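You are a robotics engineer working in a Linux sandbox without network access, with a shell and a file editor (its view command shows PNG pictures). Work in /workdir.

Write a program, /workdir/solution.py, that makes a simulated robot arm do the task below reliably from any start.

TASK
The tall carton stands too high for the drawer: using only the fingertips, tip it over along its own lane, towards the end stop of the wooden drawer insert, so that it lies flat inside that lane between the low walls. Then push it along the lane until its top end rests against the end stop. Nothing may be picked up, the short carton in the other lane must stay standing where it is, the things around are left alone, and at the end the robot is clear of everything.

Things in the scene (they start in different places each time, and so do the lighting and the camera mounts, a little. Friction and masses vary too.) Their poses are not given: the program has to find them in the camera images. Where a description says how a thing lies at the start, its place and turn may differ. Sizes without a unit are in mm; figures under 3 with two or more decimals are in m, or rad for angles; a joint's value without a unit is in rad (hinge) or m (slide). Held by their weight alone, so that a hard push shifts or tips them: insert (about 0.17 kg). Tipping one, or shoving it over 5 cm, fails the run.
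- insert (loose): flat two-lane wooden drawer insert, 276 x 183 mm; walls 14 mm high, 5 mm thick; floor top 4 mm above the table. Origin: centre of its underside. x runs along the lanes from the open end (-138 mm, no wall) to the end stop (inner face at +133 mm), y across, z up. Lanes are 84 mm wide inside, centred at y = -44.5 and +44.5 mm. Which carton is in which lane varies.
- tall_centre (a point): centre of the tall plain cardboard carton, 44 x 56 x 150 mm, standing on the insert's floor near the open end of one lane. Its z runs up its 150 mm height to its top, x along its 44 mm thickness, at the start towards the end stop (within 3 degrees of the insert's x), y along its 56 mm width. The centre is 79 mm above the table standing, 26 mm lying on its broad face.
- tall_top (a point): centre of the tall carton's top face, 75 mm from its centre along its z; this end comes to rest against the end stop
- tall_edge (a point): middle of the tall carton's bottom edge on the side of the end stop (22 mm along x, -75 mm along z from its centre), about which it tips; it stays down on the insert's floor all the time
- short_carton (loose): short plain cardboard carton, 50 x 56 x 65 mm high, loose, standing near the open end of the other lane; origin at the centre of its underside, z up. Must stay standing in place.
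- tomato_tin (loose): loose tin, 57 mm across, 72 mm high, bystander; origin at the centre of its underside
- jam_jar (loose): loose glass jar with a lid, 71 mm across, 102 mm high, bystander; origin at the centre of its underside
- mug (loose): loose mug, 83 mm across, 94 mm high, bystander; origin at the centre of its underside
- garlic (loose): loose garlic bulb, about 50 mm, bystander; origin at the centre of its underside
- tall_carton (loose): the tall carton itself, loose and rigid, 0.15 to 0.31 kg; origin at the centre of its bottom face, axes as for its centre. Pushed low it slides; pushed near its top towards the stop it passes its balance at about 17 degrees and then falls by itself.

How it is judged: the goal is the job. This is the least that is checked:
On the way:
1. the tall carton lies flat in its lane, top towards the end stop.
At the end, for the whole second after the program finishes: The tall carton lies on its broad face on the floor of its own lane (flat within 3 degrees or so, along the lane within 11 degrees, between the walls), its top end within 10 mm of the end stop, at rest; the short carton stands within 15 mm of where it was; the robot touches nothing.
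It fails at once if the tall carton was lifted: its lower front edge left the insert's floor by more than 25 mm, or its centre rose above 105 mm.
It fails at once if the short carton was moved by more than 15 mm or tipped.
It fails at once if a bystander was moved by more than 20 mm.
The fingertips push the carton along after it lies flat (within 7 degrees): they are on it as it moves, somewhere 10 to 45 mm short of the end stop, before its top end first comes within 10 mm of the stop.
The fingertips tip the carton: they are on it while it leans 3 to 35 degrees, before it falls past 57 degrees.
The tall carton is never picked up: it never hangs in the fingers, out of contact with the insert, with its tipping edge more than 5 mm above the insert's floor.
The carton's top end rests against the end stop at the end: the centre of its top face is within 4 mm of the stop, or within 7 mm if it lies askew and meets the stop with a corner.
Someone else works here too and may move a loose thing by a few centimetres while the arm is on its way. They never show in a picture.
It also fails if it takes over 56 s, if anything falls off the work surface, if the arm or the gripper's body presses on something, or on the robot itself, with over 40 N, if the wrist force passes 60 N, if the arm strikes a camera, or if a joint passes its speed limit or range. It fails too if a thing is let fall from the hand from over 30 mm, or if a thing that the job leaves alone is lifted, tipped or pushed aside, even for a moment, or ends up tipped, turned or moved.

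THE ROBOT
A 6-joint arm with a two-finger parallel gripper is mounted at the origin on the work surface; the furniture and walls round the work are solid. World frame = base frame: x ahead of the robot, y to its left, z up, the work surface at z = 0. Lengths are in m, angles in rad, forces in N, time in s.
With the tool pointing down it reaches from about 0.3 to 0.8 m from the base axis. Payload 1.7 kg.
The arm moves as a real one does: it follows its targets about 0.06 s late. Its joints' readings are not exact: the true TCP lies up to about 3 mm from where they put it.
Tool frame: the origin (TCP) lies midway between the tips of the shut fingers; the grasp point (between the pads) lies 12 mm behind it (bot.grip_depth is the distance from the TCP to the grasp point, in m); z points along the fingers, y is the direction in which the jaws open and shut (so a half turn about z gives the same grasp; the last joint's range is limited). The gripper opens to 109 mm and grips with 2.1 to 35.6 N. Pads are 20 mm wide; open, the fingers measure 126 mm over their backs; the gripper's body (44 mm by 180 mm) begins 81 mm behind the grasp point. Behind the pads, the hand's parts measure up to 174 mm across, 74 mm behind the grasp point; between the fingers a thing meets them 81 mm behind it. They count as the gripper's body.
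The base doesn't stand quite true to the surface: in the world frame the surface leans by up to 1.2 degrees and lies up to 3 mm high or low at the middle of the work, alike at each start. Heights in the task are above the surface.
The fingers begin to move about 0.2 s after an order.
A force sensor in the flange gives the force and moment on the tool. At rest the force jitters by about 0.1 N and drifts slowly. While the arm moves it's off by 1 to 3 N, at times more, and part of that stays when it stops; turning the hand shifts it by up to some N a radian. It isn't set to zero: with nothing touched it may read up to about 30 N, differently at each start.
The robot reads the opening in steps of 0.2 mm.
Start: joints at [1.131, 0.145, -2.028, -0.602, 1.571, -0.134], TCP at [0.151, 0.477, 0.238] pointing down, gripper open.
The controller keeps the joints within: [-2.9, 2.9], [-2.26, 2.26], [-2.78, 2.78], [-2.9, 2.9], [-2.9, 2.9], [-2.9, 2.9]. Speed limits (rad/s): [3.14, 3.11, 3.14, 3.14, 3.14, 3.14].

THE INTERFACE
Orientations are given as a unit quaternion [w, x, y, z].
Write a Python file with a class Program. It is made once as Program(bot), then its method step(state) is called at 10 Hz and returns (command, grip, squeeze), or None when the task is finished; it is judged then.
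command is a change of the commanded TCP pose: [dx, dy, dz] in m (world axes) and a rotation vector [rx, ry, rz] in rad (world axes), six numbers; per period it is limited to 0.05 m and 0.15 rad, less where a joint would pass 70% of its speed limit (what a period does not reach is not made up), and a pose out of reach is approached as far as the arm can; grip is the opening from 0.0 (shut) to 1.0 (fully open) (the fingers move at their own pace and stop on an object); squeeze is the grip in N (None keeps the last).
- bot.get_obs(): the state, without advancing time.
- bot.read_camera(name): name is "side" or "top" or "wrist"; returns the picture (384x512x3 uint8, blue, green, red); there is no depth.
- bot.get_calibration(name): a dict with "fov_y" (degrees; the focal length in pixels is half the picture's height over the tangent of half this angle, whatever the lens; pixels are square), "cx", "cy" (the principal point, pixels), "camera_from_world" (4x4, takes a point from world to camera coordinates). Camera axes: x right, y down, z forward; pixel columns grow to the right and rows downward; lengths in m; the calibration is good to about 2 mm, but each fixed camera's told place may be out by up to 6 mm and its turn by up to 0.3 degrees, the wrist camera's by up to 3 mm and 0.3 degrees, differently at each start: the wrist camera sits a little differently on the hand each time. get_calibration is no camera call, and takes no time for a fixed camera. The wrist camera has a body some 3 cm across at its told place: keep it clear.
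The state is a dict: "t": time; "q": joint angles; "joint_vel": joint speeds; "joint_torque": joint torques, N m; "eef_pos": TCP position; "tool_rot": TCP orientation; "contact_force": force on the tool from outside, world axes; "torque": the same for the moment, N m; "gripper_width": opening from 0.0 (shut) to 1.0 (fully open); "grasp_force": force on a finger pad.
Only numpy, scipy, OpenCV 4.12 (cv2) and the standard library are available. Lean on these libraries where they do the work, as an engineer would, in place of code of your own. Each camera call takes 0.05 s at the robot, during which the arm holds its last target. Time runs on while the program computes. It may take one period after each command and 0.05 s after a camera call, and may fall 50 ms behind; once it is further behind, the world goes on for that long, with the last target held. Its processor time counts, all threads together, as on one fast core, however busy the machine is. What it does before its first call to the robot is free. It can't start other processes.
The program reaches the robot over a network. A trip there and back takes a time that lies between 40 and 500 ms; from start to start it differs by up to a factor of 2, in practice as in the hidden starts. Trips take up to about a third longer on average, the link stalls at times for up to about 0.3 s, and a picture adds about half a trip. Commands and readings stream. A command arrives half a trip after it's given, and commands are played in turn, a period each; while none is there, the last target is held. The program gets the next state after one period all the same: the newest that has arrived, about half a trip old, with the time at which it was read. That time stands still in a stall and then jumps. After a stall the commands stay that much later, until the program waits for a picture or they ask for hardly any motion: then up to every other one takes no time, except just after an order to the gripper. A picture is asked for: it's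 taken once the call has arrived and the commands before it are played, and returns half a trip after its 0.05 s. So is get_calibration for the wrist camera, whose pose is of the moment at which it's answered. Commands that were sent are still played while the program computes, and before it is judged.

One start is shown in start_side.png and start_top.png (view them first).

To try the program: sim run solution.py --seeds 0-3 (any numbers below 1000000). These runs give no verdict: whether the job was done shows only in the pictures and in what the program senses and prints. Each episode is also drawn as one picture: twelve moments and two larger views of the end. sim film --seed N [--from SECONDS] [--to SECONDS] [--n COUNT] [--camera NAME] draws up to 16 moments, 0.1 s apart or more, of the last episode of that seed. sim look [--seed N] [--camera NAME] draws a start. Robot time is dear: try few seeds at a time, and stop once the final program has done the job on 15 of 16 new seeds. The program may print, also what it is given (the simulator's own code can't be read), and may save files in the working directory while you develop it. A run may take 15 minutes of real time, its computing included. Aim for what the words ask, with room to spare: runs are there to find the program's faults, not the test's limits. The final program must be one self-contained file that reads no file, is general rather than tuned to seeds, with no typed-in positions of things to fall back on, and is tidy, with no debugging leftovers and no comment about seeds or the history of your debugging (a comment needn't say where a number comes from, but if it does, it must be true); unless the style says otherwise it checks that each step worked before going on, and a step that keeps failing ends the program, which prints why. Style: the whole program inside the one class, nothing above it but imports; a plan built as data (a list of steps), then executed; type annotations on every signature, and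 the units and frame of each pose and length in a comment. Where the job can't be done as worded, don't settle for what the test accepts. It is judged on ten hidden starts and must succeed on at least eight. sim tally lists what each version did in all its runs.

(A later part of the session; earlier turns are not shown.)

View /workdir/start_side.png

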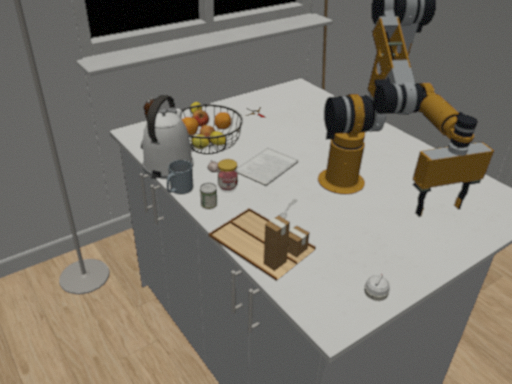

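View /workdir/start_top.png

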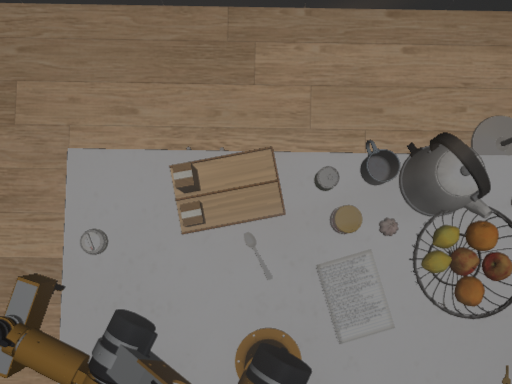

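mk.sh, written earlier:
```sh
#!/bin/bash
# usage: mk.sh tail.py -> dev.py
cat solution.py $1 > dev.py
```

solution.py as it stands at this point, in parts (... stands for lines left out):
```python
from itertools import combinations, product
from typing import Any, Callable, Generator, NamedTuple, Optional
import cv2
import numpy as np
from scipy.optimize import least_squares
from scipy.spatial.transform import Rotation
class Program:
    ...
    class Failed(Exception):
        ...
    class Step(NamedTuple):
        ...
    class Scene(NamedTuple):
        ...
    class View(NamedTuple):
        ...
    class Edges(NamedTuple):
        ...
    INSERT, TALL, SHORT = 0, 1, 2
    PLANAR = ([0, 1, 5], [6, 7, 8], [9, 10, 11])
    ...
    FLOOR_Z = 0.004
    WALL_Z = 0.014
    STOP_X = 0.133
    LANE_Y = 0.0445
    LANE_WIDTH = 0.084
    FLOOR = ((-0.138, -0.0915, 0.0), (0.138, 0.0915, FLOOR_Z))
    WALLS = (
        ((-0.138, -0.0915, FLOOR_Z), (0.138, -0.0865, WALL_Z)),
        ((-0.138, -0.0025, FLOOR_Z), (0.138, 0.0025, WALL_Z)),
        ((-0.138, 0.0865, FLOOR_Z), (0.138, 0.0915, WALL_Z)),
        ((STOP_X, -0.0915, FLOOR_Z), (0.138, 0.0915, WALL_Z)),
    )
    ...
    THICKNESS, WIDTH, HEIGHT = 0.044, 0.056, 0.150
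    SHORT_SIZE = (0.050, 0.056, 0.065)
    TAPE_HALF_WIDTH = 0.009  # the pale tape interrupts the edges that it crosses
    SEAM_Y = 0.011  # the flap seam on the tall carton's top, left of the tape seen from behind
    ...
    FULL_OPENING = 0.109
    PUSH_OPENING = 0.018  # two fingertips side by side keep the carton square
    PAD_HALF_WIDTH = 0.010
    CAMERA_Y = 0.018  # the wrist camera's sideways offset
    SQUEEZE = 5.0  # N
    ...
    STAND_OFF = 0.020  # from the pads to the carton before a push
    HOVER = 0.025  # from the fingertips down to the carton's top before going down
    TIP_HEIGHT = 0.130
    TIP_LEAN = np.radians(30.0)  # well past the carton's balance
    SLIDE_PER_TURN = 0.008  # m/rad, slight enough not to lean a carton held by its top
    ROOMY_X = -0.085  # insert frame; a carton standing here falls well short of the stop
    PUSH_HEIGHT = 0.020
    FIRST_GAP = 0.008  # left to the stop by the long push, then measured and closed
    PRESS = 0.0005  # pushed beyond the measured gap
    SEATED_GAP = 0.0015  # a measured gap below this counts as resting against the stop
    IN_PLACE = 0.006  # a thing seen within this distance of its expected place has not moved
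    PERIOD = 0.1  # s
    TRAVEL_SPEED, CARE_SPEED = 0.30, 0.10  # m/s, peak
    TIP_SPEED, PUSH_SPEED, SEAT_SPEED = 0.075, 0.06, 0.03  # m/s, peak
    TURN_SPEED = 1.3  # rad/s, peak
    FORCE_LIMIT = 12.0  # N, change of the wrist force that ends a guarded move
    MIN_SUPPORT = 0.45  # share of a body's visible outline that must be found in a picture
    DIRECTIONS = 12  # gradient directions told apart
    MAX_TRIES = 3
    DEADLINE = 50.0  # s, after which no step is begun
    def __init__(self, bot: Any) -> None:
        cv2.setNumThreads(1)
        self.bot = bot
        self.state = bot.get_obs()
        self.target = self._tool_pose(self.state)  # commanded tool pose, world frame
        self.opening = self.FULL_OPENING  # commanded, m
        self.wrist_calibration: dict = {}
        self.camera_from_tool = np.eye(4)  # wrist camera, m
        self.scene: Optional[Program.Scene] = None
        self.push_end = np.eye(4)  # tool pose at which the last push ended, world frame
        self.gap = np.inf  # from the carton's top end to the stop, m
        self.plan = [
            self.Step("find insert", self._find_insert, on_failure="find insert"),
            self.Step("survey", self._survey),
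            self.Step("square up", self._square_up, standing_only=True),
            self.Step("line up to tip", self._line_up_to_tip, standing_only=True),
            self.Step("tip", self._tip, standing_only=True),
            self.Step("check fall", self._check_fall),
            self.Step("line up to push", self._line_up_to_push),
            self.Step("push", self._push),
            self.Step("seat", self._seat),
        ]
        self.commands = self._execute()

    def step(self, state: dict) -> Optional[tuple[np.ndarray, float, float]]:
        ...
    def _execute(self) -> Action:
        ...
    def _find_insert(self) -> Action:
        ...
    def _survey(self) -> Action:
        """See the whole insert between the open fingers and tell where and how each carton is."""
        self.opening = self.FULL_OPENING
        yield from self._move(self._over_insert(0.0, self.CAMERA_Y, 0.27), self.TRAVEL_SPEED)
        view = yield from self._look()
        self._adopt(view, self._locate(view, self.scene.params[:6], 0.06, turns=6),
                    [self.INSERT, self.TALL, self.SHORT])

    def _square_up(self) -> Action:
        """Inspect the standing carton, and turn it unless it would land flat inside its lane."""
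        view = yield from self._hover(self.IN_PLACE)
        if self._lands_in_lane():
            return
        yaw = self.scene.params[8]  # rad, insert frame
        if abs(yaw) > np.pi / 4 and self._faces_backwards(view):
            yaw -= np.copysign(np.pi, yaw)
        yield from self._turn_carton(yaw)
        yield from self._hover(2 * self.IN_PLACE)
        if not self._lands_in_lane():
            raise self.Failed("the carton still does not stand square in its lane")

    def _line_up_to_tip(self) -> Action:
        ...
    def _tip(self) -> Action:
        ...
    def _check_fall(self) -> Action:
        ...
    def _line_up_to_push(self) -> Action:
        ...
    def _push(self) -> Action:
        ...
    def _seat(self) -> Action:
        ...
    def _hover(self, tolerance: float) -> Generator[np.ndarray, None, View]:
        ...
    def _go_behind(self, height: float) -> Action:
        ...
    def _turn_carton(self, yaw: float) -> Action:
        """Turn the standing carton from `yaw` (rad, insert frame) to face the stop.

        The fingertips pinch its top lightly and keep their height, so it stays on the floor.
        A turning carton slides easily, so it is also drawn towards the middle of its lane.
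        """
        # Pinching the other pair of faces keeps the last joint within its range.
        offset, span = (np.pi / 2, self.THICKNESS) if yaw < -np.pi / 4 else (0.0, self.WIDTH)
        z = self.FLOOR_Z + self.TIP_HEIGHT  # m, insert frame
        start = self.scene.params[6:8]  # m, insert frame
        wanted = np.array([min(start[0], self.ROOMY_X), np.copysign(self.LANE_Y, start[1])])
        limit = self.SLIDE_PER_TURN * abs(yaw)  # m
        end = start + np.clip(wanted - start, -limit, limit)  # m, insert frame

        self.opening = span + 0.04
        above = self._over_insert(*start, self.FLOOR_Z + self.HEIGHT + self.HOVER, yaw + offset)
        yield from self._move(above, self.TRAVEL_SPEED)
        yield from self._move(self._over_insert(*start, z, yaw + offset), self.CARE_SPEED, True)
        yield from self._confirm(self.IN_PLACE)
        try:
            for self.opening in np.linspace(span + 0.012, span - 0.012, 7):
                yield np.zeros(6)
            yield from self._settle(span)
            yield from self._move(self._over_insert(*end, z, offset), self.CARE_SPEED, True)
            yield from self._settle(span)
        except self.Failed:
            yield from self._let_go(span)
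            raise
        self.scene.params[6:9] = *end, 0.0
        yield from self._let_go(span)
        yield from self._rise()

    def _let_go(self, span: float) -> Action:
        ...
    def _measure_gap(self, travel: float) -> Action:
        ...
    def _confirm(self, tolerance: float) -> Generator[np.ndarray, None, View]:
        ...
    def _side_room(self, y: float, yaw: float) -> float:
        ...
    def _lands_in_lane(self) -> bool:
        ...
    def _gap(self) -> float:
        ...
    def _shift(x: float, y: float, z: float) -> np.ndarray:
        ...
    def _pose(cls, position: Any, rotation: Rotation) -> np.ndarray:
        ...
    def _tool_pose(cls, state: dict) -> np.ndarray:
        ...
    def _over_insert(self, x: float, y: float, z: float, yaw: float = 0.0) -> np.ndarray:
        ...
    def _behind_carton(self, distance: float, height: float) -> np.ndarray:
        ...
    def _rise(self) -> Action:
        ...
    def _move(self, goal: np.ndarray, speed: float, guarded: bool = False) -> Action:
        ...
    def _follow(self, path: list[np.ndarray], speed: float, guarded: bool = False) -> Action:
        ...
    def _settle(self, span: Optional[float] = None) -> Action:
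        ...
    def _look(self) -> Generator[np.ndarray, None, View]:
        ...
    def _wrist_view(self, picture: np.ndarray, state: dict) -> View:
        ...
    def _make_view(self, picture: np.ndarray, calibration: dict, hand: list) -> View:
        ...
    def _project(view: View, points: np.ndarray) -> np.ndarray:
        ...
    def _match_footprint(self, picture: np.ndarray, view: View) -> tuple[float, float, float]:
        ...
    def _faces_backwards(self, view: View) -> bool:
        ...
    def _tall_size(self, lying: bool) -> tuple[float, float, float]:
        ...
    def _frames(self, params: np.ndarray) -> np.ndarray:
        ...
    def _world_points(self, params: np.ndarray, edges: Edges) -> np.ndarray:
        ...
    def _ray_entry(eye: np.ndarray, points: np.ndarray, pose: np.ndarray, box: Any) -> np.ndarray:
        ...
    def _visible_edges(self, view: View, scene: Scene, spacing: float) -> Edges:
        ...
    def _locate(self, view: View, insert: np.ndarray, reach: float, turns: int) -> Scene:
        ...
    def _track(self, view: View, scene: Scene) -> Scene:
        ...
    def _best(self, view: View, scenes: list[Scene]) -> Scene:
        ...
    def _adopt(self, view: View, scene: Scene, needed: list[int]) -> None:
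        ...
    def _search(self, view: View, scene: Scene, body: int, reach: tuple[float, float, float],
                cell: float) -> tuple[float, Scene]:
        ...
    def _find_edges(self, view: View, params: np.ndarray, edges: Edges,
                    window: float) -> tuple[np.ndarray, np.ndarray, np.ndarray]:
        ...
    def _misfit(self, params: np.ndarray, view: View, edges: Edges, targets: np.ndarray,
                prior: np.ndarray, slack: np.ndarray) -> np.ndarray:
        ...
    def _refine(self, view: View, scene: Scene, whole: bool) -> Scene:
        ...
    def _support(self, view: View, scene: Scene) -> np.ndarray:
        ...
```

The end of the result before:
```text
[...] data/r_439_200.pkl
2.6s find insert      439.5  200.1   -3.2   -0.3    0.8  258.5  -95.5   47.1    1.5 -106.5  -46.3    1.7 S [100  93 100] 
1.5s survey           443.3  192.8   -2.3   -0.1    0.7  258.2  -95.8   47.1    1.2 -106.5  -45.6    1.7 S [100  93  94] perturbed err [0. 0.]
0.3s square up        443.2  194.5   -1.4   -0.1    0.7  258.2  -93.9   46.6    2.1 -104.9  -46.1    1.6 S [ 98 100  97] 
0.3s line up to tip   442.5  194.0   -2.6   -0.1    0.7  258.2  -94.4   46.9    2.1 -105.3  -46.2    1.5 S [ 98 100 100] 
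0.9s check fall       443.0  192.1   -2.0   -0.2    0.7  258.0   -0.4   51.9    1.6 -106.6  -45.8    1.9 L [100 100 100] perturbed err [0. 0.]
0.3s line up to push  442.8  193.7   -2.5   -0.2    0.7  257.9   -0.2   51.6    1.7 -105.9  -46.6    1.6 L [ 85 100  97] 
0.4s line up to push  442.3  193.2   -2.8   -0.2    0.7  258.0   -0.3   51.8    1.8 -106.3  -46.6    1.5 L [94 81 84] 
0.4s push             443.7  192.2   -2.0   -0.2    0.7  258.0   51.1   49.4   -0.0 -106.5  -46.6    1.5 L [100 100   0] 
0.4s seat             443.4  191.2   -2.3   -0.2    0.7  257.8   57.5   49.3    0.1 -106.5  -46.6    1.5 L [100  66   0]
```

```bash
cd /workdir; python3 - <<'E'
s=open('solution.py').read()
def rep(a,b):
    global s
    assert a in s,a
    s=s.replace(a,b)
rep("        self.opening = span + 0.04\n","        self.opening = self.FULL_OPENING\n")
rep('''        try:
            for self.opening in np.linspace(span + 0.012, span - 0.012, 7):
                yield np.zeros(6)
''','''        try:
            for spare in (0.012, 0.012, 0.012, 0.008, 0.005, 0.002, -0.001, -0.004, -0.012):  # m
                self.opening = span + spare
                yield np.zeros(6)
''')
open('solution.py','w').write(s)
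E
./mk.sh t_dev.py; sim run dev.py --seeds 100-107,25,42 | grep -v drawn
```

```text
seed 100: ran (26.35 s, 1.77 s of it while the program computed)
  peaks (forces smoothed over 0.04 s; joint_speed as a share of its limit): {'wrist_N': 3.36, 'joint_speed': 0.29}
  printed:
      0.4 find insert      417.8  159.2   -3.1   -0.5    0.2  271.7 -102.3   42.7   -0.3  -97.8  -48.5    1.1 S [100  93  95]
      5.0 survey           422.1  172.7   -1.0    0.1    0.8  271.6 -103.8   43.0   -1.2  -97.1  -47.9    0.5 S [ 99 100 100]
      6.8 square up        421.2  173.9   -0.8    0.1    0.8  271.6 -102.3   42.6   -0.6  -96.0  -48.4    0.7 S [100 100 100]
       backwards: False
      8.2 line up to tip   420.6  173.7   -2.0    0.1    0.8  271.7 -102.1   43.0   -0.6  -96.0  -48.2    0.6 S [100 100 100]
     12.0 check fall       422.3  172.2   -0.5    0.1    0.9  271.4   -7.4   43.1   -0.8  -97.2  -48.2    0.6 L [100  90 100]
     14.1 line up to push  421.4  173.0   -1.2    0.1    0.9  271.4   -7.4   43.2   -0.9  -96.6  -48.6    0.5 L [ 92 100  96]
     15.5 line up to push  420.7  172.8   -2.3    0.1    0.9  271.4   -7.2   43.1   -0.9  -96.7  -48.8    0.5 L [ 80 100  65]
     19.7 push             422.4  172.2   -1.1    0.1    0.9  271.5   46.9   44.0   -0.2  -96.7  -48.8    0.5 L [100  96   0]
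     24.9 seat             422.5  171.4   -1.6    0.1    0.9  271.3   57.7   43.9   -0.2  -96.7  -48.8    0.5 L [100  83   0]
    Done: the carton lies flat, measured 0.3 mm from the stop.
seed 101: ran (33.26 s, 2.45 s of it while the program computed)
  peaks (forces smoothed over 0.04 s; joint_speed as a share of its limit): {'wrist_N': 6.68, 'joint_speed': 0.5}
  printed:
      0.3 find insert      355.9  236.8   -6.1   -0.0    0.8  272.4  -94.2   41.0  102.7  -98.9  -40.8    0.1 S [100  93 100]
      5.1 survey           357.4  241.2    0.8    0.1    1.0  272.5  -94.3   41.1  102.8  -99.0  -41.0    1.0 S [100 100 100]
      6.8 square up        357.1  241.7    0.3    0.1    1.0  272.5  -93.2   40.7  -75.8  -98.1  -41.6    1.3 S [ 98 100  57]
       backwards: False
      8.3 square up        356.5  241.3   -0.5    0.1    1.0  272.4  -93.6   40.8  -75.4  -98.4  -41.6    0.9 S [ 98 100  95]
     14.9 square up        356.7  241.6   -0.0    0.1    1.0  272.4  -95.1   42.7    0.0  -98.1  -41.6    1.5 S [100  75  47]
       backwards: False
     16.2 line up to tip   356.7  241.2   -0.6    0.1    1.0  272.5  -95.3   42.8    0.1  -98.2  -41.4    1.3 S [ 93 100  81]
     19.9 check fall       357.5  240.8    1.2    0.1    1.1  272.4   -0.7   44.5   -0.1  -99.0  -41.0    1.1 L [100 100 100]
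     21.8 line up to push  357.0  241.0   -0.3    0.1    1.1  272.3   -0.2   44.5   -0.1  -98.5  -41.6    0.9 L [ 88 100  96]
     23.0 line up to push  356.1  240.2   -1.2    0.1    1.1  272.3   -0.4   44.5   -0.3  -98.8  -41.8    1.0 L [ 89 100  90]
     26.9 push             357.3  239.9    0.8    0.1    1.1  272.4   47.6   44.9   -0.0  -98.8  -41.8    1.0 L [99 96  0]
     31.8 seat             357.4  238.9    0.8    0.1    1.1  272.2   57.6   44.8   -0.0  -98.8  -41.8    1.0 L [100  83   0]
    Done: the carton lies flat, measured 0.4 mm from the stop.
seed 102: ran (24.71 s, 1.68 s of it while the program computed)
  peaks (forces smoothed over 0.04 s; joint_speed as a share of its limit): {'wrist_N': 3.52, 'joint_speed': 0.28}
  printed:
      0.3 find insert      413.4  243.9    0.6   -0.1    0.8  282.1  -89.7   43.0   -1.1  -78.3  -46.5    0.4 S [100  93 100]
      4.5 survey           409.5  240.8   -2.8    0.2    0.9  282.1  -89.9   42.7   -1.7  -78.8  -46.2    0.6 S [100 100 100]
      6.2 square up        409.3  241.7   -3.2    0.2    0.9  282.2  -88.8   42.6   -1.0  -77.7  -46.6    0.8 S [100 100 100]
       backwards: False
      7.7 line up to tip   408.7  241.9   -4.3    0.2    0.9  282.2  -88.3   43.0   -1.1  -77.2  -46.4    0.5 S [ 94 100 100]
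     11.3 check fall       409.7  240.6   -2.5    0.0    1.0  282.0    4.7   42.3   -1.0  -78.7  -46.1    0.8 L [100 100  93]
     13.2 line up to push  409.0  240.9   -4.0    0.0    1.0  282.0    4.8   42.3   -1.0  -78.0  -46.6    0.4 L [ 93 100  96]
     14.5 line up to push  408.8  240.8   -4.3    0.0    1.0  282.0    5.0   42.2   -1.0  -77.8  -46.9    0.7 L [ 76 100 100]
     18.3 push             409.4  240.2   -3.3    0.0    1.0  282.1   50.0   43.9   -0.0  -79.3  -46.3    0.1 L [100 100  33]
     23.2 seat             409.5  239.3   -3.6    0.0    1.0  281.9   57.6   43.7   -0.1  -79.4  -46.5    0.1 L [100  83  50]
    Done: the carton lies flat, measured 0.4 mm from the stop.
seed 103: ran (33.42 s, 2.1 s of it while the program computed)
  peaks (forces smoothed over 0.04 s; joint_speed as a share of its limit): {'wrist_N': 2.37, 'joint_speed': 0.43}
  printed:
      0.3 find insert      344.2  255.7   -4.1   -0.2    1.1  279.3  -94.7  -40.0   95.7  -92.6   43.8    0.9 S [100  85  76]
      4.7 survey           344.2  248.1   -0.3   -0.0    1.1  279.0  -95.1  -39.0   95.8  -91.9   43.6    0.8 S [100 100 100]
      6.6 square up        343.0  248.4   -1.0   -0.0    1.1  279.1  -94.3  -39.4  -84.8  -91.1   44.1    1.0 S [100 100 100]
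       backwards: False
      8.2 square up        343.3  248.0   -1.1   -0.0    1.1  279.1  -94.7  -39.4  -84.3  -91.4   44.1    1.3 S [95 86 96]
     14.6 square up        342.9  248.7   -0.7   -0.0    1.1  279.0  -95.3  -44.5   -0.1  -90.8   43.9    1.0 S [100 100 100]
       backwards: False
     15.9 line up to tip   343.0  248.2   -1.2   -0.0    1.1  279.1  -95.8  -44.6   -0.1  -91.2   44.0    0.9 S [ 96 100 100]
     19.8 check fall       344.9  247.4    0.6    0.3    1.1  279.2    2.4  -44.0    0.9  -92.0   44.0    0.7 L [100 100  66]
     21.9 line up to push  343.3  246.5   -1.1    0.3    1.1  279.3    2.1  -44.2    1.0  -91.7   44.9    1.3 L [100  97  95]
     23.1 line up to push  342.9  246.8   -1.9    0.3    1.1  279.3    2.5  -44.0    1.2  -91.5   45.3    1.0 L [ 98 100  70]
     27.0 push             344.8  246.5   -0.0    0.3    1.1  279.3   47.7  -45.6   -0.6  -91.5   45.3    1.0 L [100  96   0]
     31.9 seat             345.0  246.0   -0.1    0.3    1.1  279.4   57.5  -46.8   -0.1  -91.5   45.3    1.0 L [100  83   0]
    Done: the carton lies flat, measured 0.5 mm from the stop.
seed 104: ran (26.19 s, 2.02 s of it while the program computed)
  peaks (forces smoothed over 0.04 s; joint_speed as a share of its limit): {'wrist_N': 3.21, 'joint_speed': 0.29}
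  printed:
      0.4 find insert      413.8  259.3   -6.2   -0.3    0.8  276.8  -95.1   47.9   -1.2  -96.3  -46.4   -1.3 S [100  93 100]
      5.1 survey           422.9  261.7    0.5   -0.0    0.8  276.7  -95.4   47.5   -0.9  -96.5  -46.1   -1.8 S [100 100 100]
      6.8 square up        422.3  263.0    0.9   -0.0    0.8  276.8  -93.5   47.0   -0.1  -95.1  -46.6   -1.9 S [100 100 100]
       backwards: False
      8.3 line up to tip   421.7  262.7   -0.1   -0.0    0.8  276.7  -93.7   47.3   -0.2  -95.2  -46.6   -1.8 S [ 98 100 100]
     12.1 check fall       423.0  260.9    1.0    0.1    1.0  276.5    1.4   47.4   -1.0  -96.7  -46.1   -1.7 L [100  83 100]
     14.1 line up to push  422.4  261.8    0.0    0.1    1.0  276.4    1.6   47.5   -0.9  -96.0  -46.8   -1.9 L [ 89 100  96]
     15.5 line up to push  422.0  261.4   -1.0    0.1    1.0  276.5    1.7   47.4   -1.0  -96.3  -47.0   -1.9 L [ 96 100  90]
     19.6 push             423.2  260.8    0.7    0.1    1.0  276.5   47.6   48.7   -0.1  -96.3  -47.0   -1.9 L [100  96   0]
     24.7 seat             423.2  260.1    0.6    0.1    1.0  276.4   57.5   48.5   -0.1  -96.3  -47.0   -1.9 L [100  83   0]
    Done: the carton lies flat, measured 0.5 mm from the stop.
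seed 105: ran (33.29 s, 2.34 s of it while the program computed)
  peaks (forces smoothed over 0.04 s; joint_speed as a share of its limit): {'wrist_N': 2.71, 'joint_speed': 0.43}
  printed:
      0.3 find insert      403.9  255.0   -3.9   -0.3    1.1  270.0  -75.9   38.8   80.7  -96.2  -47.1    0.3 S [100  95 100]
      5.0 survey           397.6  248.3   -0.3    0.1    1.0  270.4  -76.2   39.7   79.9  -96.2  -47.2    1.2 S [100 100 100]
      6.9 square up        397.2  248.9   -0.6    0.1    1.0  270.3  -75.1   39.6   79.9  -95.1  -47.3    1.2 S [ 98 100  97]
       backwards: False
      9.9 square up        400.1  247.0   -0.9    0.1    1.0  270.4  -74.9   39.1   80.3  -95.1  -46.1    0.7 S [98 80  0]
     15.2 square up        397.2  248.6   -0.9    0.1    1.0  270.4  -81.0   45.3   -0.0  -95.3  -47.2    1.0 S [ 98 100 100]
       backwards: False
     16.5 line up to tip   396.9  248.5   -1.1    0.1    1.0  270.4  -81.1   45.3   -0.1  -95.4  -47.2    1.0 S [ 93 100 100]
     20.2 check fall       397.7  248.1    0.6    0.1    1.1  270.3   13.1   44.7   -0.5  -95.9  -46.8    1.5 L [100 100 100]
     22.1 line up to push  396.9  248.4   -0.6    0.1    1.1  270.3   13.0   44.8   -0.6  -95.7  -47.2    1.2 L [ 83 100  96]
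     23.5 line up to push  396.5  248.0   -1.1    0.1    1.1  270.3   13.2   44.8   -0.6  -95.9  -47.5    1.2 L [ 89 100  72]
     27.1 push             397.3  247.3    0.0    0.1    1.1  270.3   49.7   46.0    0.1  -95.9  -47.5    1.2 L [100  96   0]
     31.8 seat             397.3  246.6   -0.0    0.1    1.1  270.2   57.6   45.9    0.0  -95.9  -47.5    1.2 L [98 83  0]
    Done: the carton lies flat, measured 0.4 mm from the stop.
seed 106: ran (33.97 s, 2.12 s of it while the program computed)
  peaks (forces smoothed over 0.04 s; joint_speed as a share of its limit): {'wrist_N': 6.08, 'joint_speed': 0.42}
  printed:
      0.3 find insert      444.8  104.9   -7.7   -0.2    0.6  269.0  -87.8  -51.2   89.1  -99.6   41.6   -1.6 S [100 100 100]
      5.0 survey           448.1  110.1   -0.7    0.4    0.9  269.0  -88.7  -50.9   90.6  -99.4   40.9   -2.0 S [100 100 100]
      6.7 square up        446.8  111.3   -0.6    0.4    0.9  269.0  -87.3  -50.5  -89.8  -98.1   41.3   -2.0 S [100 100  88]
       backwards: True
      9.9 square up        447.3  111.7   -1.9    0.4    0.9  269.0  -87.0  -51.0  -89.3  -98.3   41.3   -2.2 S [100  95 100]
     15.4 square up        446.9  110.9   -0.7    0.4    0.9  269.0  -89.0  -43.8    0.1  -98.3   41.2   -2.1 S [100 100  81]
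       backwards: False
     16.6 line up to tip   446.3  110.6   -1.2    0.4    0.9  269.1  -89.9  -43.6    0.0  -99.1   41.3   -1.9 S [100 100 100]
     20.5 check fall       448.0  110.1   -0.4    0.3    1.0  269.1    4.1  -44.2    0.2  -99.2   41.0   -1.9 L [100 100 100]
     22.5 line up to push  446.1  110.2   -1.3    0.3    1.0  269.0    4.2  -44.2    0.3  -99.2   41.3   -1.7 L [100 100  95]
     23.8 line up to push  445.6  110.5   -1.9    0.3    1.0  269.0    4.3  -44.0    0.3  -99.2   41.7   -2.2 L [100 100 100]
     27.5 push             447.8  109.6   -1.0    0.3    1.0  269.1   49.1  -45.3   -0.3  -99.2   41.7   -2.2 L [100  96   0]
     32.5 seat             447.8  109.0   -0.9    0.3    1.0  269.2   57.7  -45.7   -0.6  -99.2   41.7   -2.2 L [100  83   0]
    Done: the carton lies flat, measured 0.3 mm from the stop.
seed 107: ran (24.84 s, 1.55 s of it while the program computed)
  peaks (forces smoothed over 0.04 s; joint_speed as a share of its limit): {'wrist_N': 2.0, 'joint_speed': 0.29}
  printed:
      0.3 find insert      367.6  242.9   -7.2   -0.0    0.6  275.9 -102.6   47.2    1.2  -93.7  -48.4   -0.5 S [ 99 100 100]
      4.6 survey           372.7  249.8   -1.4    0.3    0.7  276.1 -103.1   47.2    1.1  -93.1  -47.8   -0.8 S [100 100 100]
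      6.2 square up        372.2  250.4   -1.6    0.3    0.7  276.1 -101.7   46.9    2.3  -92.3  -48.3   -1.0 S [100 100 100]
       backwards: False
      7.5 line up to tip   371.6  250.5   -2.2    0.3    0.7  276.1 -101.5   47.0    2.2  -92.1  -48.3   -1.1 S [ 96 100 100]
     11.1 check fall       373.0  249.4   -1.1    0.3    0.8  276.0   -8.8   52.3    2.1  -93.1  -48.0   -0.8 L [100  90 100]
     12.9 line up to push  371.5  250.1   -2.2    0.3    0.8  275.9   -8.8   52.1    2.1  -92.4  -48.5   -1.4 L [ 93 100 100]
     14.2 line up to push  371.1  250.0   -2.8    0.3    0.8  276.1   -8.5   52.1    2.2  -92.5  -48.7   -1.3 L [96 82 70]
     18.2 push             372.4  248.8   -2.2    0.3    0.8  276.1   48.8   49.6    0.1  -92.5  -48.7   -1.3 L [100  96   0]
     23.4 seat             372.5  248.2   -2.2    0.3    0.8  275.9   57.5   49.4    0.2  -92.5  -48.7   -1.3 L [100  83   0]
    Done: the carton lies flat, measured 0.5 mm from the stop.
seed 25: ran (33.67 s, 1.77 s of it while the program computed)
  peaks (forces smoothed over 0.04 s; joint_speed as a share of its limit): {'wrist_N': 2.49, 'joint_speed': 0.41}
  printed:
      0.3 find insert      376.6  238.4   -8.7   -0.2    0.6  275.8  -98.2   38.6   90.3  -87.3  -43.0    2.4 S [ 99 100  95]
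      4.5 survey           388.2  244.0    0.2    0.4    0.9  275.6  -98.7   38.7   90.4  -87.6  -42.1    1.9 S [100  90 100]
      6.2 square up        387.3  244.7    0.1    0.4    0.9  275.6  -97.8   38.4  -88.4  -87.0  -42.8    2.6 S [100  84  96]
       backwards: True
      9.7 square up        383.8  245.8   -1.1    0.4    0.9  275.7  -96.9   38.2  -88.0  -87.0  -42.8    2.6 S [100  90   0]
     14.8 square up        387.1  244.5   -0.6    0.4    0.9  275.6 -103.3   43.4   -0.5  -86.9  -42.9    2.5 S [100 100  92]
       backwards: False
     16.1 line up to tip   386.6  244.7   -1.3    0.4    0.9  275.7 -103.3   43.6   -0.1  -86.9  -42.6    2.2 S [100 100 100]
     19.8 check fall       388.4  243.9    0.7    0.5    0.9  275.5   -8.8   44.7   -0.2  -87.5  -42.2    1.7 L [100  95 100]
     21.6 line up to push  386.7  244.5   -0.7    0.5    0.9  275.5   -8.9   44.9   -0.3  -87.0  -42.6    1.9 L [ 90 100  96]
     22.9 line up to push  386.0  244.4   -1.7    0.5    0.9  275.5   -8.8   44.8   -0.3  -87.0  -42.9    2.1 L [ 94 100  95]
     27.2 push             387.9  243.4   -0.4    0.5    0.9  275.6   47.5   45.1    0.0  -87.9  -42.1    2.0 L [100  96   0]
     32.2 seat             387.9  242.6   -0.5    0.5    0.9  275.4   57.6   44.9   -0.0  -87.9  -42.1    1.8 L [100  83   0]
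    Done: the carton lies flat, measured 0.4 mm from the stop.
seed 42: ran (33.46 s, 1.82 s of it while the program computed)
  peaks (forces smoothed over 0.04 s; joint_speed as a share of its limit): {'wrist_N': 2.14, 'joint_speed': 0.42}
  printed:
      0.3 find insert      419.1  231.0   -0.4   -0.1    0.7  274.9  -88.7   44.8   97.4 -105.0  -41.3    1.6 S [ 99  92 100]
      4.5 survey           419.7  235.6   -0.3    0.1    0.8  275.0  -88.8   44.4   96.8 -104.9  -40.7    2.1 S [100 100 100]
      6.2 square up        419.0  236.2   -0.5    0.1    0.8  275.0  -87.8   44.2  -82.0 -104.3  -41.2    1.9 S [100 100  96]
       backwards: True
      9.8 square up        418.1  237.6   -1.0    0.1    0.8  275.1  -87.3   43.5  -81.7 -104.3  -41.2    1.9 S [100 100   0]
     15.0 square up        419.0  236.4   -0.4    0.1    0.8  275.0  -90.4   45.2    0.2 -103.9  -41.1    2.0 S [100 100  95]
       backwards: False
     16.1 line up to tip   418.7  236.3   -1.0    0.1    0.8  275.1  -90.5   45.4    0.2 -104.2  -41.0    1.8 S [100 100  97]
     19.9 check fall       419.8  235.2   -0.2    0.2    0.8  275.0    5.0   45.5   -0.5 -105.2  -40.6    2.0 L [100 100 100]
     21.8 line up to push  418.7  235.8   -1.1    0.2    0.8  274.9    5.2   45.6   -0.4 -104.7  -41.0    2.1 L [ 87 100  97]
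     23.2 line up to push  418.5  235.7   -1.3    0.2    0.8  275.0    5.3   45.5   -0.5 -105.0  -41.2    2.0 L [ 88 100  83]
     26.9 push             419.6  234.8   -0.7    0.2    0.8  275.0   48.7   46.3    0.1 -105.0  -41.2    2.0 L [100  96   0]
     32.0 seat             419.6  234.1   -0.7    0.2    0.8  274.8   57.6   46.0    0.0 -105.0  -41.2    2.0 L [99 83  0]
    Done: the carton lies flat, measured 0.4 mm from the stop.
10 run
```

```bash
cd /workdir; python3 - <<'E'
import pickle,numpy as np,glob
np.set_printoptions(precision=1,suppress=True,linewidth=200)
for f in sorted(glob.glob('data/r_*')):
    log,tr,X=pickle.load(open(f,'rb'))
    F=np.array([t[3] for t in tr]);q=np.array([t[6] for t in tr]);d=np.linalg.norm(F[3:]-F[:-3],axis=1);i=np.argsort(-d)[:3]
    print(f,[(round(tr[k+3][0],1),tr[k+3][1],round(float(d[k]),1)) for k in i],'q6max %.2f'%q[:,5].max(),'q3 %.2f'%q[:,2].min(),'grasp %.1f'%max(t[5] for t in tr))
for f,a,b in(('data/r_355_236.pkl',8.3,13),('data/r_444_104.pkl',10,14.5)):
    log,tr,X=pickle.load(open(f,'rb'));T=[t for t in tr if a<t[0]<b]
    for t in T[::2]:print('%.1f'%t[0],t[2]*1e3,t[3]-T[0][3],'%.1f %.1f'%(t[4]*109,t[5]))
E
python3 - <<'E'
s=open('/workdir/solution.py').read()
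a='''        if self._lands_in_lane():
            return
'''
assert a in s
s=s.replace(a,'''        if self.scene.params[6] + self.THICKNESS / 2 + self.HEIGHT > self.STOP_X:
            raise self.Failed("the carton stands too near the stop to fall flat")
'''+a)
open('/workdir/solution.py','w').write(s)
E
cp t_dev.py t_inj.py; cat >> t_inj.py <<'E'
    def _survey(s):
        yield from super()._survey()
        s.k=getattr(s,'k',0)+1
        if s.k==1: s.scene.params[:2]+=[0.02,-0.025]
        if s.k==3: s.scene.params[:2]+=[0.0,0.03]
E
./mk.sh t_inj.py; sim run dev.py --seeds 29 | grep -v drawn
```

```text
data/r_344_255.pkl [(19.3, 'check fall', 4.5), (26.4, 'push', 4.4), (26.0, 'push', 4.4)] q6max 2.21 q3 -2.61 grasp 5.0
data/r_353_249.pkl [(16.6, 'push', 6.0), (16.5, 'push', 5.1), (16.7, 'push', 4.4)] q6max 2.06 q3 -2.29 grasp 1.7
data/r_355_236.pkl [(11.6, 'square up', 7.6), (11.7, 'square up', 7.6), (12.2, 'square up', 7.4)] q6max 2.18 q3 -2.31 grasp 5.0
data/r_356_247.pkl [(35.0, 'seat', 4.9), (34.8, 'seat', 4.9), (17.0, 'survey', 4.6)] q6max 2.24 q3 -2.57 grasp 5.0
data/r_367_242.pkl [(3.4, 'survey', 4.5), (19.2, 'seat', 4.2), (22.6, 'seat', 4.2)] q6max 2.14 q3 -2.23 grasp 0.8
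data/r_376_238.pkl [(28.0, 'seat', 4.7), (3.2, 'survey', 4.4), (19.2, 'check fall', 4.4)] q6max 2.12 q3 -2.21 grasp 5.0
data/r_397_261.pkl [(30.2, 'seat', 4.9), (30.5, 'seat', 4.7), (3.0, 'survey', 4.5)] q6max 2.02 q3 -2.22 grasp 5.0
data/r_403_255.pkl [(3.1, 'survey', 5.1), (19.7, 'check fall', 4.9), (3.0, 'survey', 3.9)] q6max 2.16 q3 -2.17 grasp 5.0
data/r_411_258.pkl [(3.0, 'survey', 7.6), (3.4, 'survey', 5.5), (2.6, 'survey', 4.3)] q6max 2.05 q3 -2.20 grasp 0.7
data/r_413_243.pkl [(22.4, 'seat', 5.0), (16.8, 'push', 4.9), (16.9, 'push', 4.5)] q6max 1.98 q3 -2.15 grasp 1.4
data/r_413_259.pkl [(18.0, 'push', 4.4), (18.1, 'push', 3.8), (3.4, 'survey', 3.8)] q6max 2.08 q3 -2.09 grasp 1.2
data/r_417_159.pkl [(3.4, 'survey', 6.4), (13.4, 'line up to push', 4.9), (18.3, 'push', 4.8)] q6max 2.04 q3 -2.22 grasp 1.4
data/r_419_231.pkl [(19.1, 'check fall', 5.3), (19.4, 'check fall', 4.8), (21.1, 'line up to push', 4.3)] q6max 2.07 q3 -2.12 grasp 5.0
data/r_421_144.pkl [(3.1, 'survey', 5.2), (22.6, 'seat', 4.9), (22.0, 'seat', 4.5)] q6max 2.09 q3 -2.54 grasp 1.3
data/r_424_246.pkl [(30.9, 'seat', 5.0), (21.6, 'line up to push', 4.7), (19.7, 'check fall', 4.7)] q6max 2.18 q3 -2.40 grasp 5.4
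data/r_426_216.pkl [(11.9, 'square up', 5.3), (3.0, 'survey', 4.8), (11.8, 'square up', 4.7)] q6max 2.17 q3 -2.13 grasp 5.0
data/r_439_200.pkl [(3.7, 'survey', 3.7), (2.6, 'survey', 3.7), (22.1, 'seat', 3.7)] q6max 2.23 q3 -2.13 grasp 1.0
data/r_444_104.pkl [(14.0, 'square up', 6.2), (13.9, 'square up', 5.8), (13.5, 'square up', 5.6)] q6max 2.00 q3 -2.50 grasp 5.0
8.5 [394.  334.5 136.3] [0. 0. 0.] 109.0 0.0
8.7 [393.9 334.6 136.3] [-0.2 -0.2 -0.1] 106.5 0.0
8.8 [393.9 334.6 136.3] [-0.2  0.   0. ] 93.3 0.0
9.1 [393.9 334.6 136.3] [ 0.  -0.1 -0. ] 53.5 0.0
9.3 [394.  334.6 136.7] [-0.1  0.  -1. ] 52.1 0.0
9.5 [394.1 334.6 137. ] [-0.3  0.2 -0.6] 46.5 0.0
9.7 [393.9 334.5 136.8] [-0.9  0.2  1.9] 44.0 5.0
9.9 [393.9 334.5 136.8] [-0.2 -0.7  1.9] 44.0 5.0
10.1 [393.9 334.5 136.8] [1.1 0.4 0. ] 44.0 5.0
10.3 [393.9 334.5 136.8] [ 0.9  0.7 -0.3] 44.0 5.0
10.5 [393.9 334.5 136.8] [1.4 1.4 0. ] 44.0 5.0
10.7 [393.9 334.5 136.8] [ 1.2  1.1 -1. ] 44.0 5.0
10.9 [393.9 334.6 136.8] [ 0.   4.  -2.1] 44.0 5.0
11.1 [393.9 334.6 136.8] [-0.1  3.9 -1.7] 44.0 5.0
11.3 [394.  334.6 136.9] [-1.1  3.  -1.9] 44.0 5.0
11.5 [394.8 334.8 136.9] [-2.4  2.5  3.8] 44.0 5.0
11.7 [396.8 334.8 137.1] [-3.5  2.9  6.1] 44.0 5.0
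11.9 [396.8 334.8 137.1] [-3.6  3.4  5.9] 44.0 5.0
12.1 [396.7 334.6 136.6] [-1.3  3.9 -0.4] 52.5 0.0
12.3 [396.9 334.1 135.8] [ 0.1  4.1 -0.6] 68.7 0.0
12.5 [395.6 333.  151.6] [-0.5  3.1 -4.1] 69.0 0.0
12.7 [399.8 335.7 191.5] [-0.3  4.7  1.4] 69.0 0.0
12.9 [398.4 334.8 187.3] [-0.4  3.2 -1.5] 59.3 0.0
10.1 [397.1 197.6 135. ] [0. 0. 0.] 109.0 0.0
10.3 [397.1 197.6 135. ] [0.3 0.1 0. ] 107.2 0.0
10.3 [397.1 197.6 135. ] [-0.   0.1  0.1] 100.5 0.0
10.7 [397.1 197.6 135. ] [ 0.4 -0.1 -0.1] 64.3 0.0
10.9 [397.1 197.6 135. ] [ 0.4  0.  -0.4] 59.3 0.0
11.1 [397.1 197.7 135.1] [ 0.3 -0.2  0.1] 56.0 5.0
11.3 [397.1 197.7 135.1] [1.3 0.1 0.2] 56.0 5.0
11.5 [397.2 197.6 135.1] [ 0.7 -0.7  0.7] 56.0 5.0
11.7 [397.2 197.6 135.1] [ 0.6 -1.6  1.9] 56.0 5.0
11.9 [397.2 197.6 135.1] [-0.3 -1.9  1.9] 56.0 5.0
12.1 [397.9 197.9 135.2] [-1.  -1.1 -1.9] 56.0 5.0
12.3 [399.1 198.3 135.2] [-1.  -1.9 -2.1] 56.0 5.0
12.5 [400.4 198.7 135.4] [-1.  -3.2 -0.3] 56.0 5.0
12.7 [401.5 199.1 135.5] [-0.7 -3.4 -0.9] 56.0 5.0
12.9 [402.1 199.2 135.3] [-2.  -2.3 -0.6] 56.0 5.0
13.1 [402.6 199.4 135.3] [-1.6 -3.6 -1.3] 56.0 5.0
13.3 [403.1 199.5 135.2] [-2.  -3.5  2.1] 56.0 5.0
13.5 [403.7 199.5 135. ] [-2.7 -3.2  4.8] 56.0 5.0
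13.7 [404.1 199.1 134.9] [-3.5 -2.5  5.9] 56.0 5.0
13.9 [403.7 198.4 134. ] [-2.2 -3.4 -0.1] 74.3 0.0
14.1 [403.7 198.3 133.9] [-2.2 -3.   0.2] 81.0 0.0
14.3 [400.1 197.1 138.7] [-0.7 -4.  -1.6] 81.0 0.0
14.5 [404.8 198.6 185.9] [-2.8 -4.5  0.5] 81.0 0.0
seed 29: ran (45.0 s, 2.88 s of it while the program computed)
  peaks (forces smoothed over 0.04 s; joint_speed as a share of its limit): {'wrist_N': 3.18, 'joint_speed': 0.42}
  printed:
      0.4 find insert      361.4  219.3   -7.6   -0.3    0.8  264.4  -89.5   43.3   96.8 -103.9  -47.9    0.1 S [100 100 100]
      5.1 survey           367.6  221.8    1.2   -0.0    0.8  264.3  -90.0   43.4   96.6 -103.8  -48.5    1.1 S [100 100 100]
    'square up' failed: the insert or the carton is not where it was expected.
      9.1 survey           367.3  221.1    0.8   -0.1    0.9  264.2  -89.9   43.3   96.9 -103.6  -48.9    1.0 S [ 99 100  91]
     11.4 square up        367.2  222.8    0.2   -0.1    0.9  264.3  -88.4   43.1  -82.3 -102.7  -48.8    0.6 S [100 100  97]
       backwards: True
     15.0 square up        365.7  220.7    0.0   -0.1    0.9  264.3  -88.4   42.7  -81.7 -102.7  -48.8    0.6 S [100  95   0]
     20.5 square up        367.5  222.7    0.3   -0.1    0.9  264.4  -88.7   41.5   -0.2 -103.1  -48.7    0.4 S [100 100  97]
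       backwards: False
     22.0 line up to tip   366.8  222.2   -0.1   -0.1    0.9  264.4  -89.0   41.5    0.1 -103.2  -48.8    0.3 S [ 98 100  97]
     25.8 check fall       367.6  221.1    1.7   -0.1    1.0  264.1    6.4   41.7   -0.3 -104.0  -48.6    1.1 L [100 100 100]
    'line up to push' failed: the insert or the carton is not where it was expected.
     30.1 survey           367.5  221.0    1.4   -0.1    1.0  264.1    6.5   41.6   -0.4 -104.0  -48.6    1.4 L [100 100 100]
     31.2 check fall       367.3  221.5    1.7   -0.1    1.0  264.2    6.2   41.5   -0.4 -103.9  -48.6    1.2 L [100 100 100]
     33.1 line up to push  367.3  221.8    0.6   -0.1    1.0  264.1    6.5   41.4   -0.4 -103.7  -49.2    0.7 L [ 87 100  94]
     34.5 line up to push  366.2  221.0    0.1   -0.1    1.0  264.1    6.5   41.4   -0.5 -104.0  -49.0    0.6 L [ 88 100 100]
     38.4 push             367.1  220.4    0.3   -0.1    1.0  264.1   47.3   42.7    0.3 -104.0  -49.0    0.6 L [100  96   0]
     43.6 seat             367.2  219.2    0.6   -0.1    1.0  263.9   57.6   42.5    0.1 -104.0  -49.0    0.6 L [100  83   0]
    Done: the carton lies flat, measured 0.4 mm from the stop.
1 run
```

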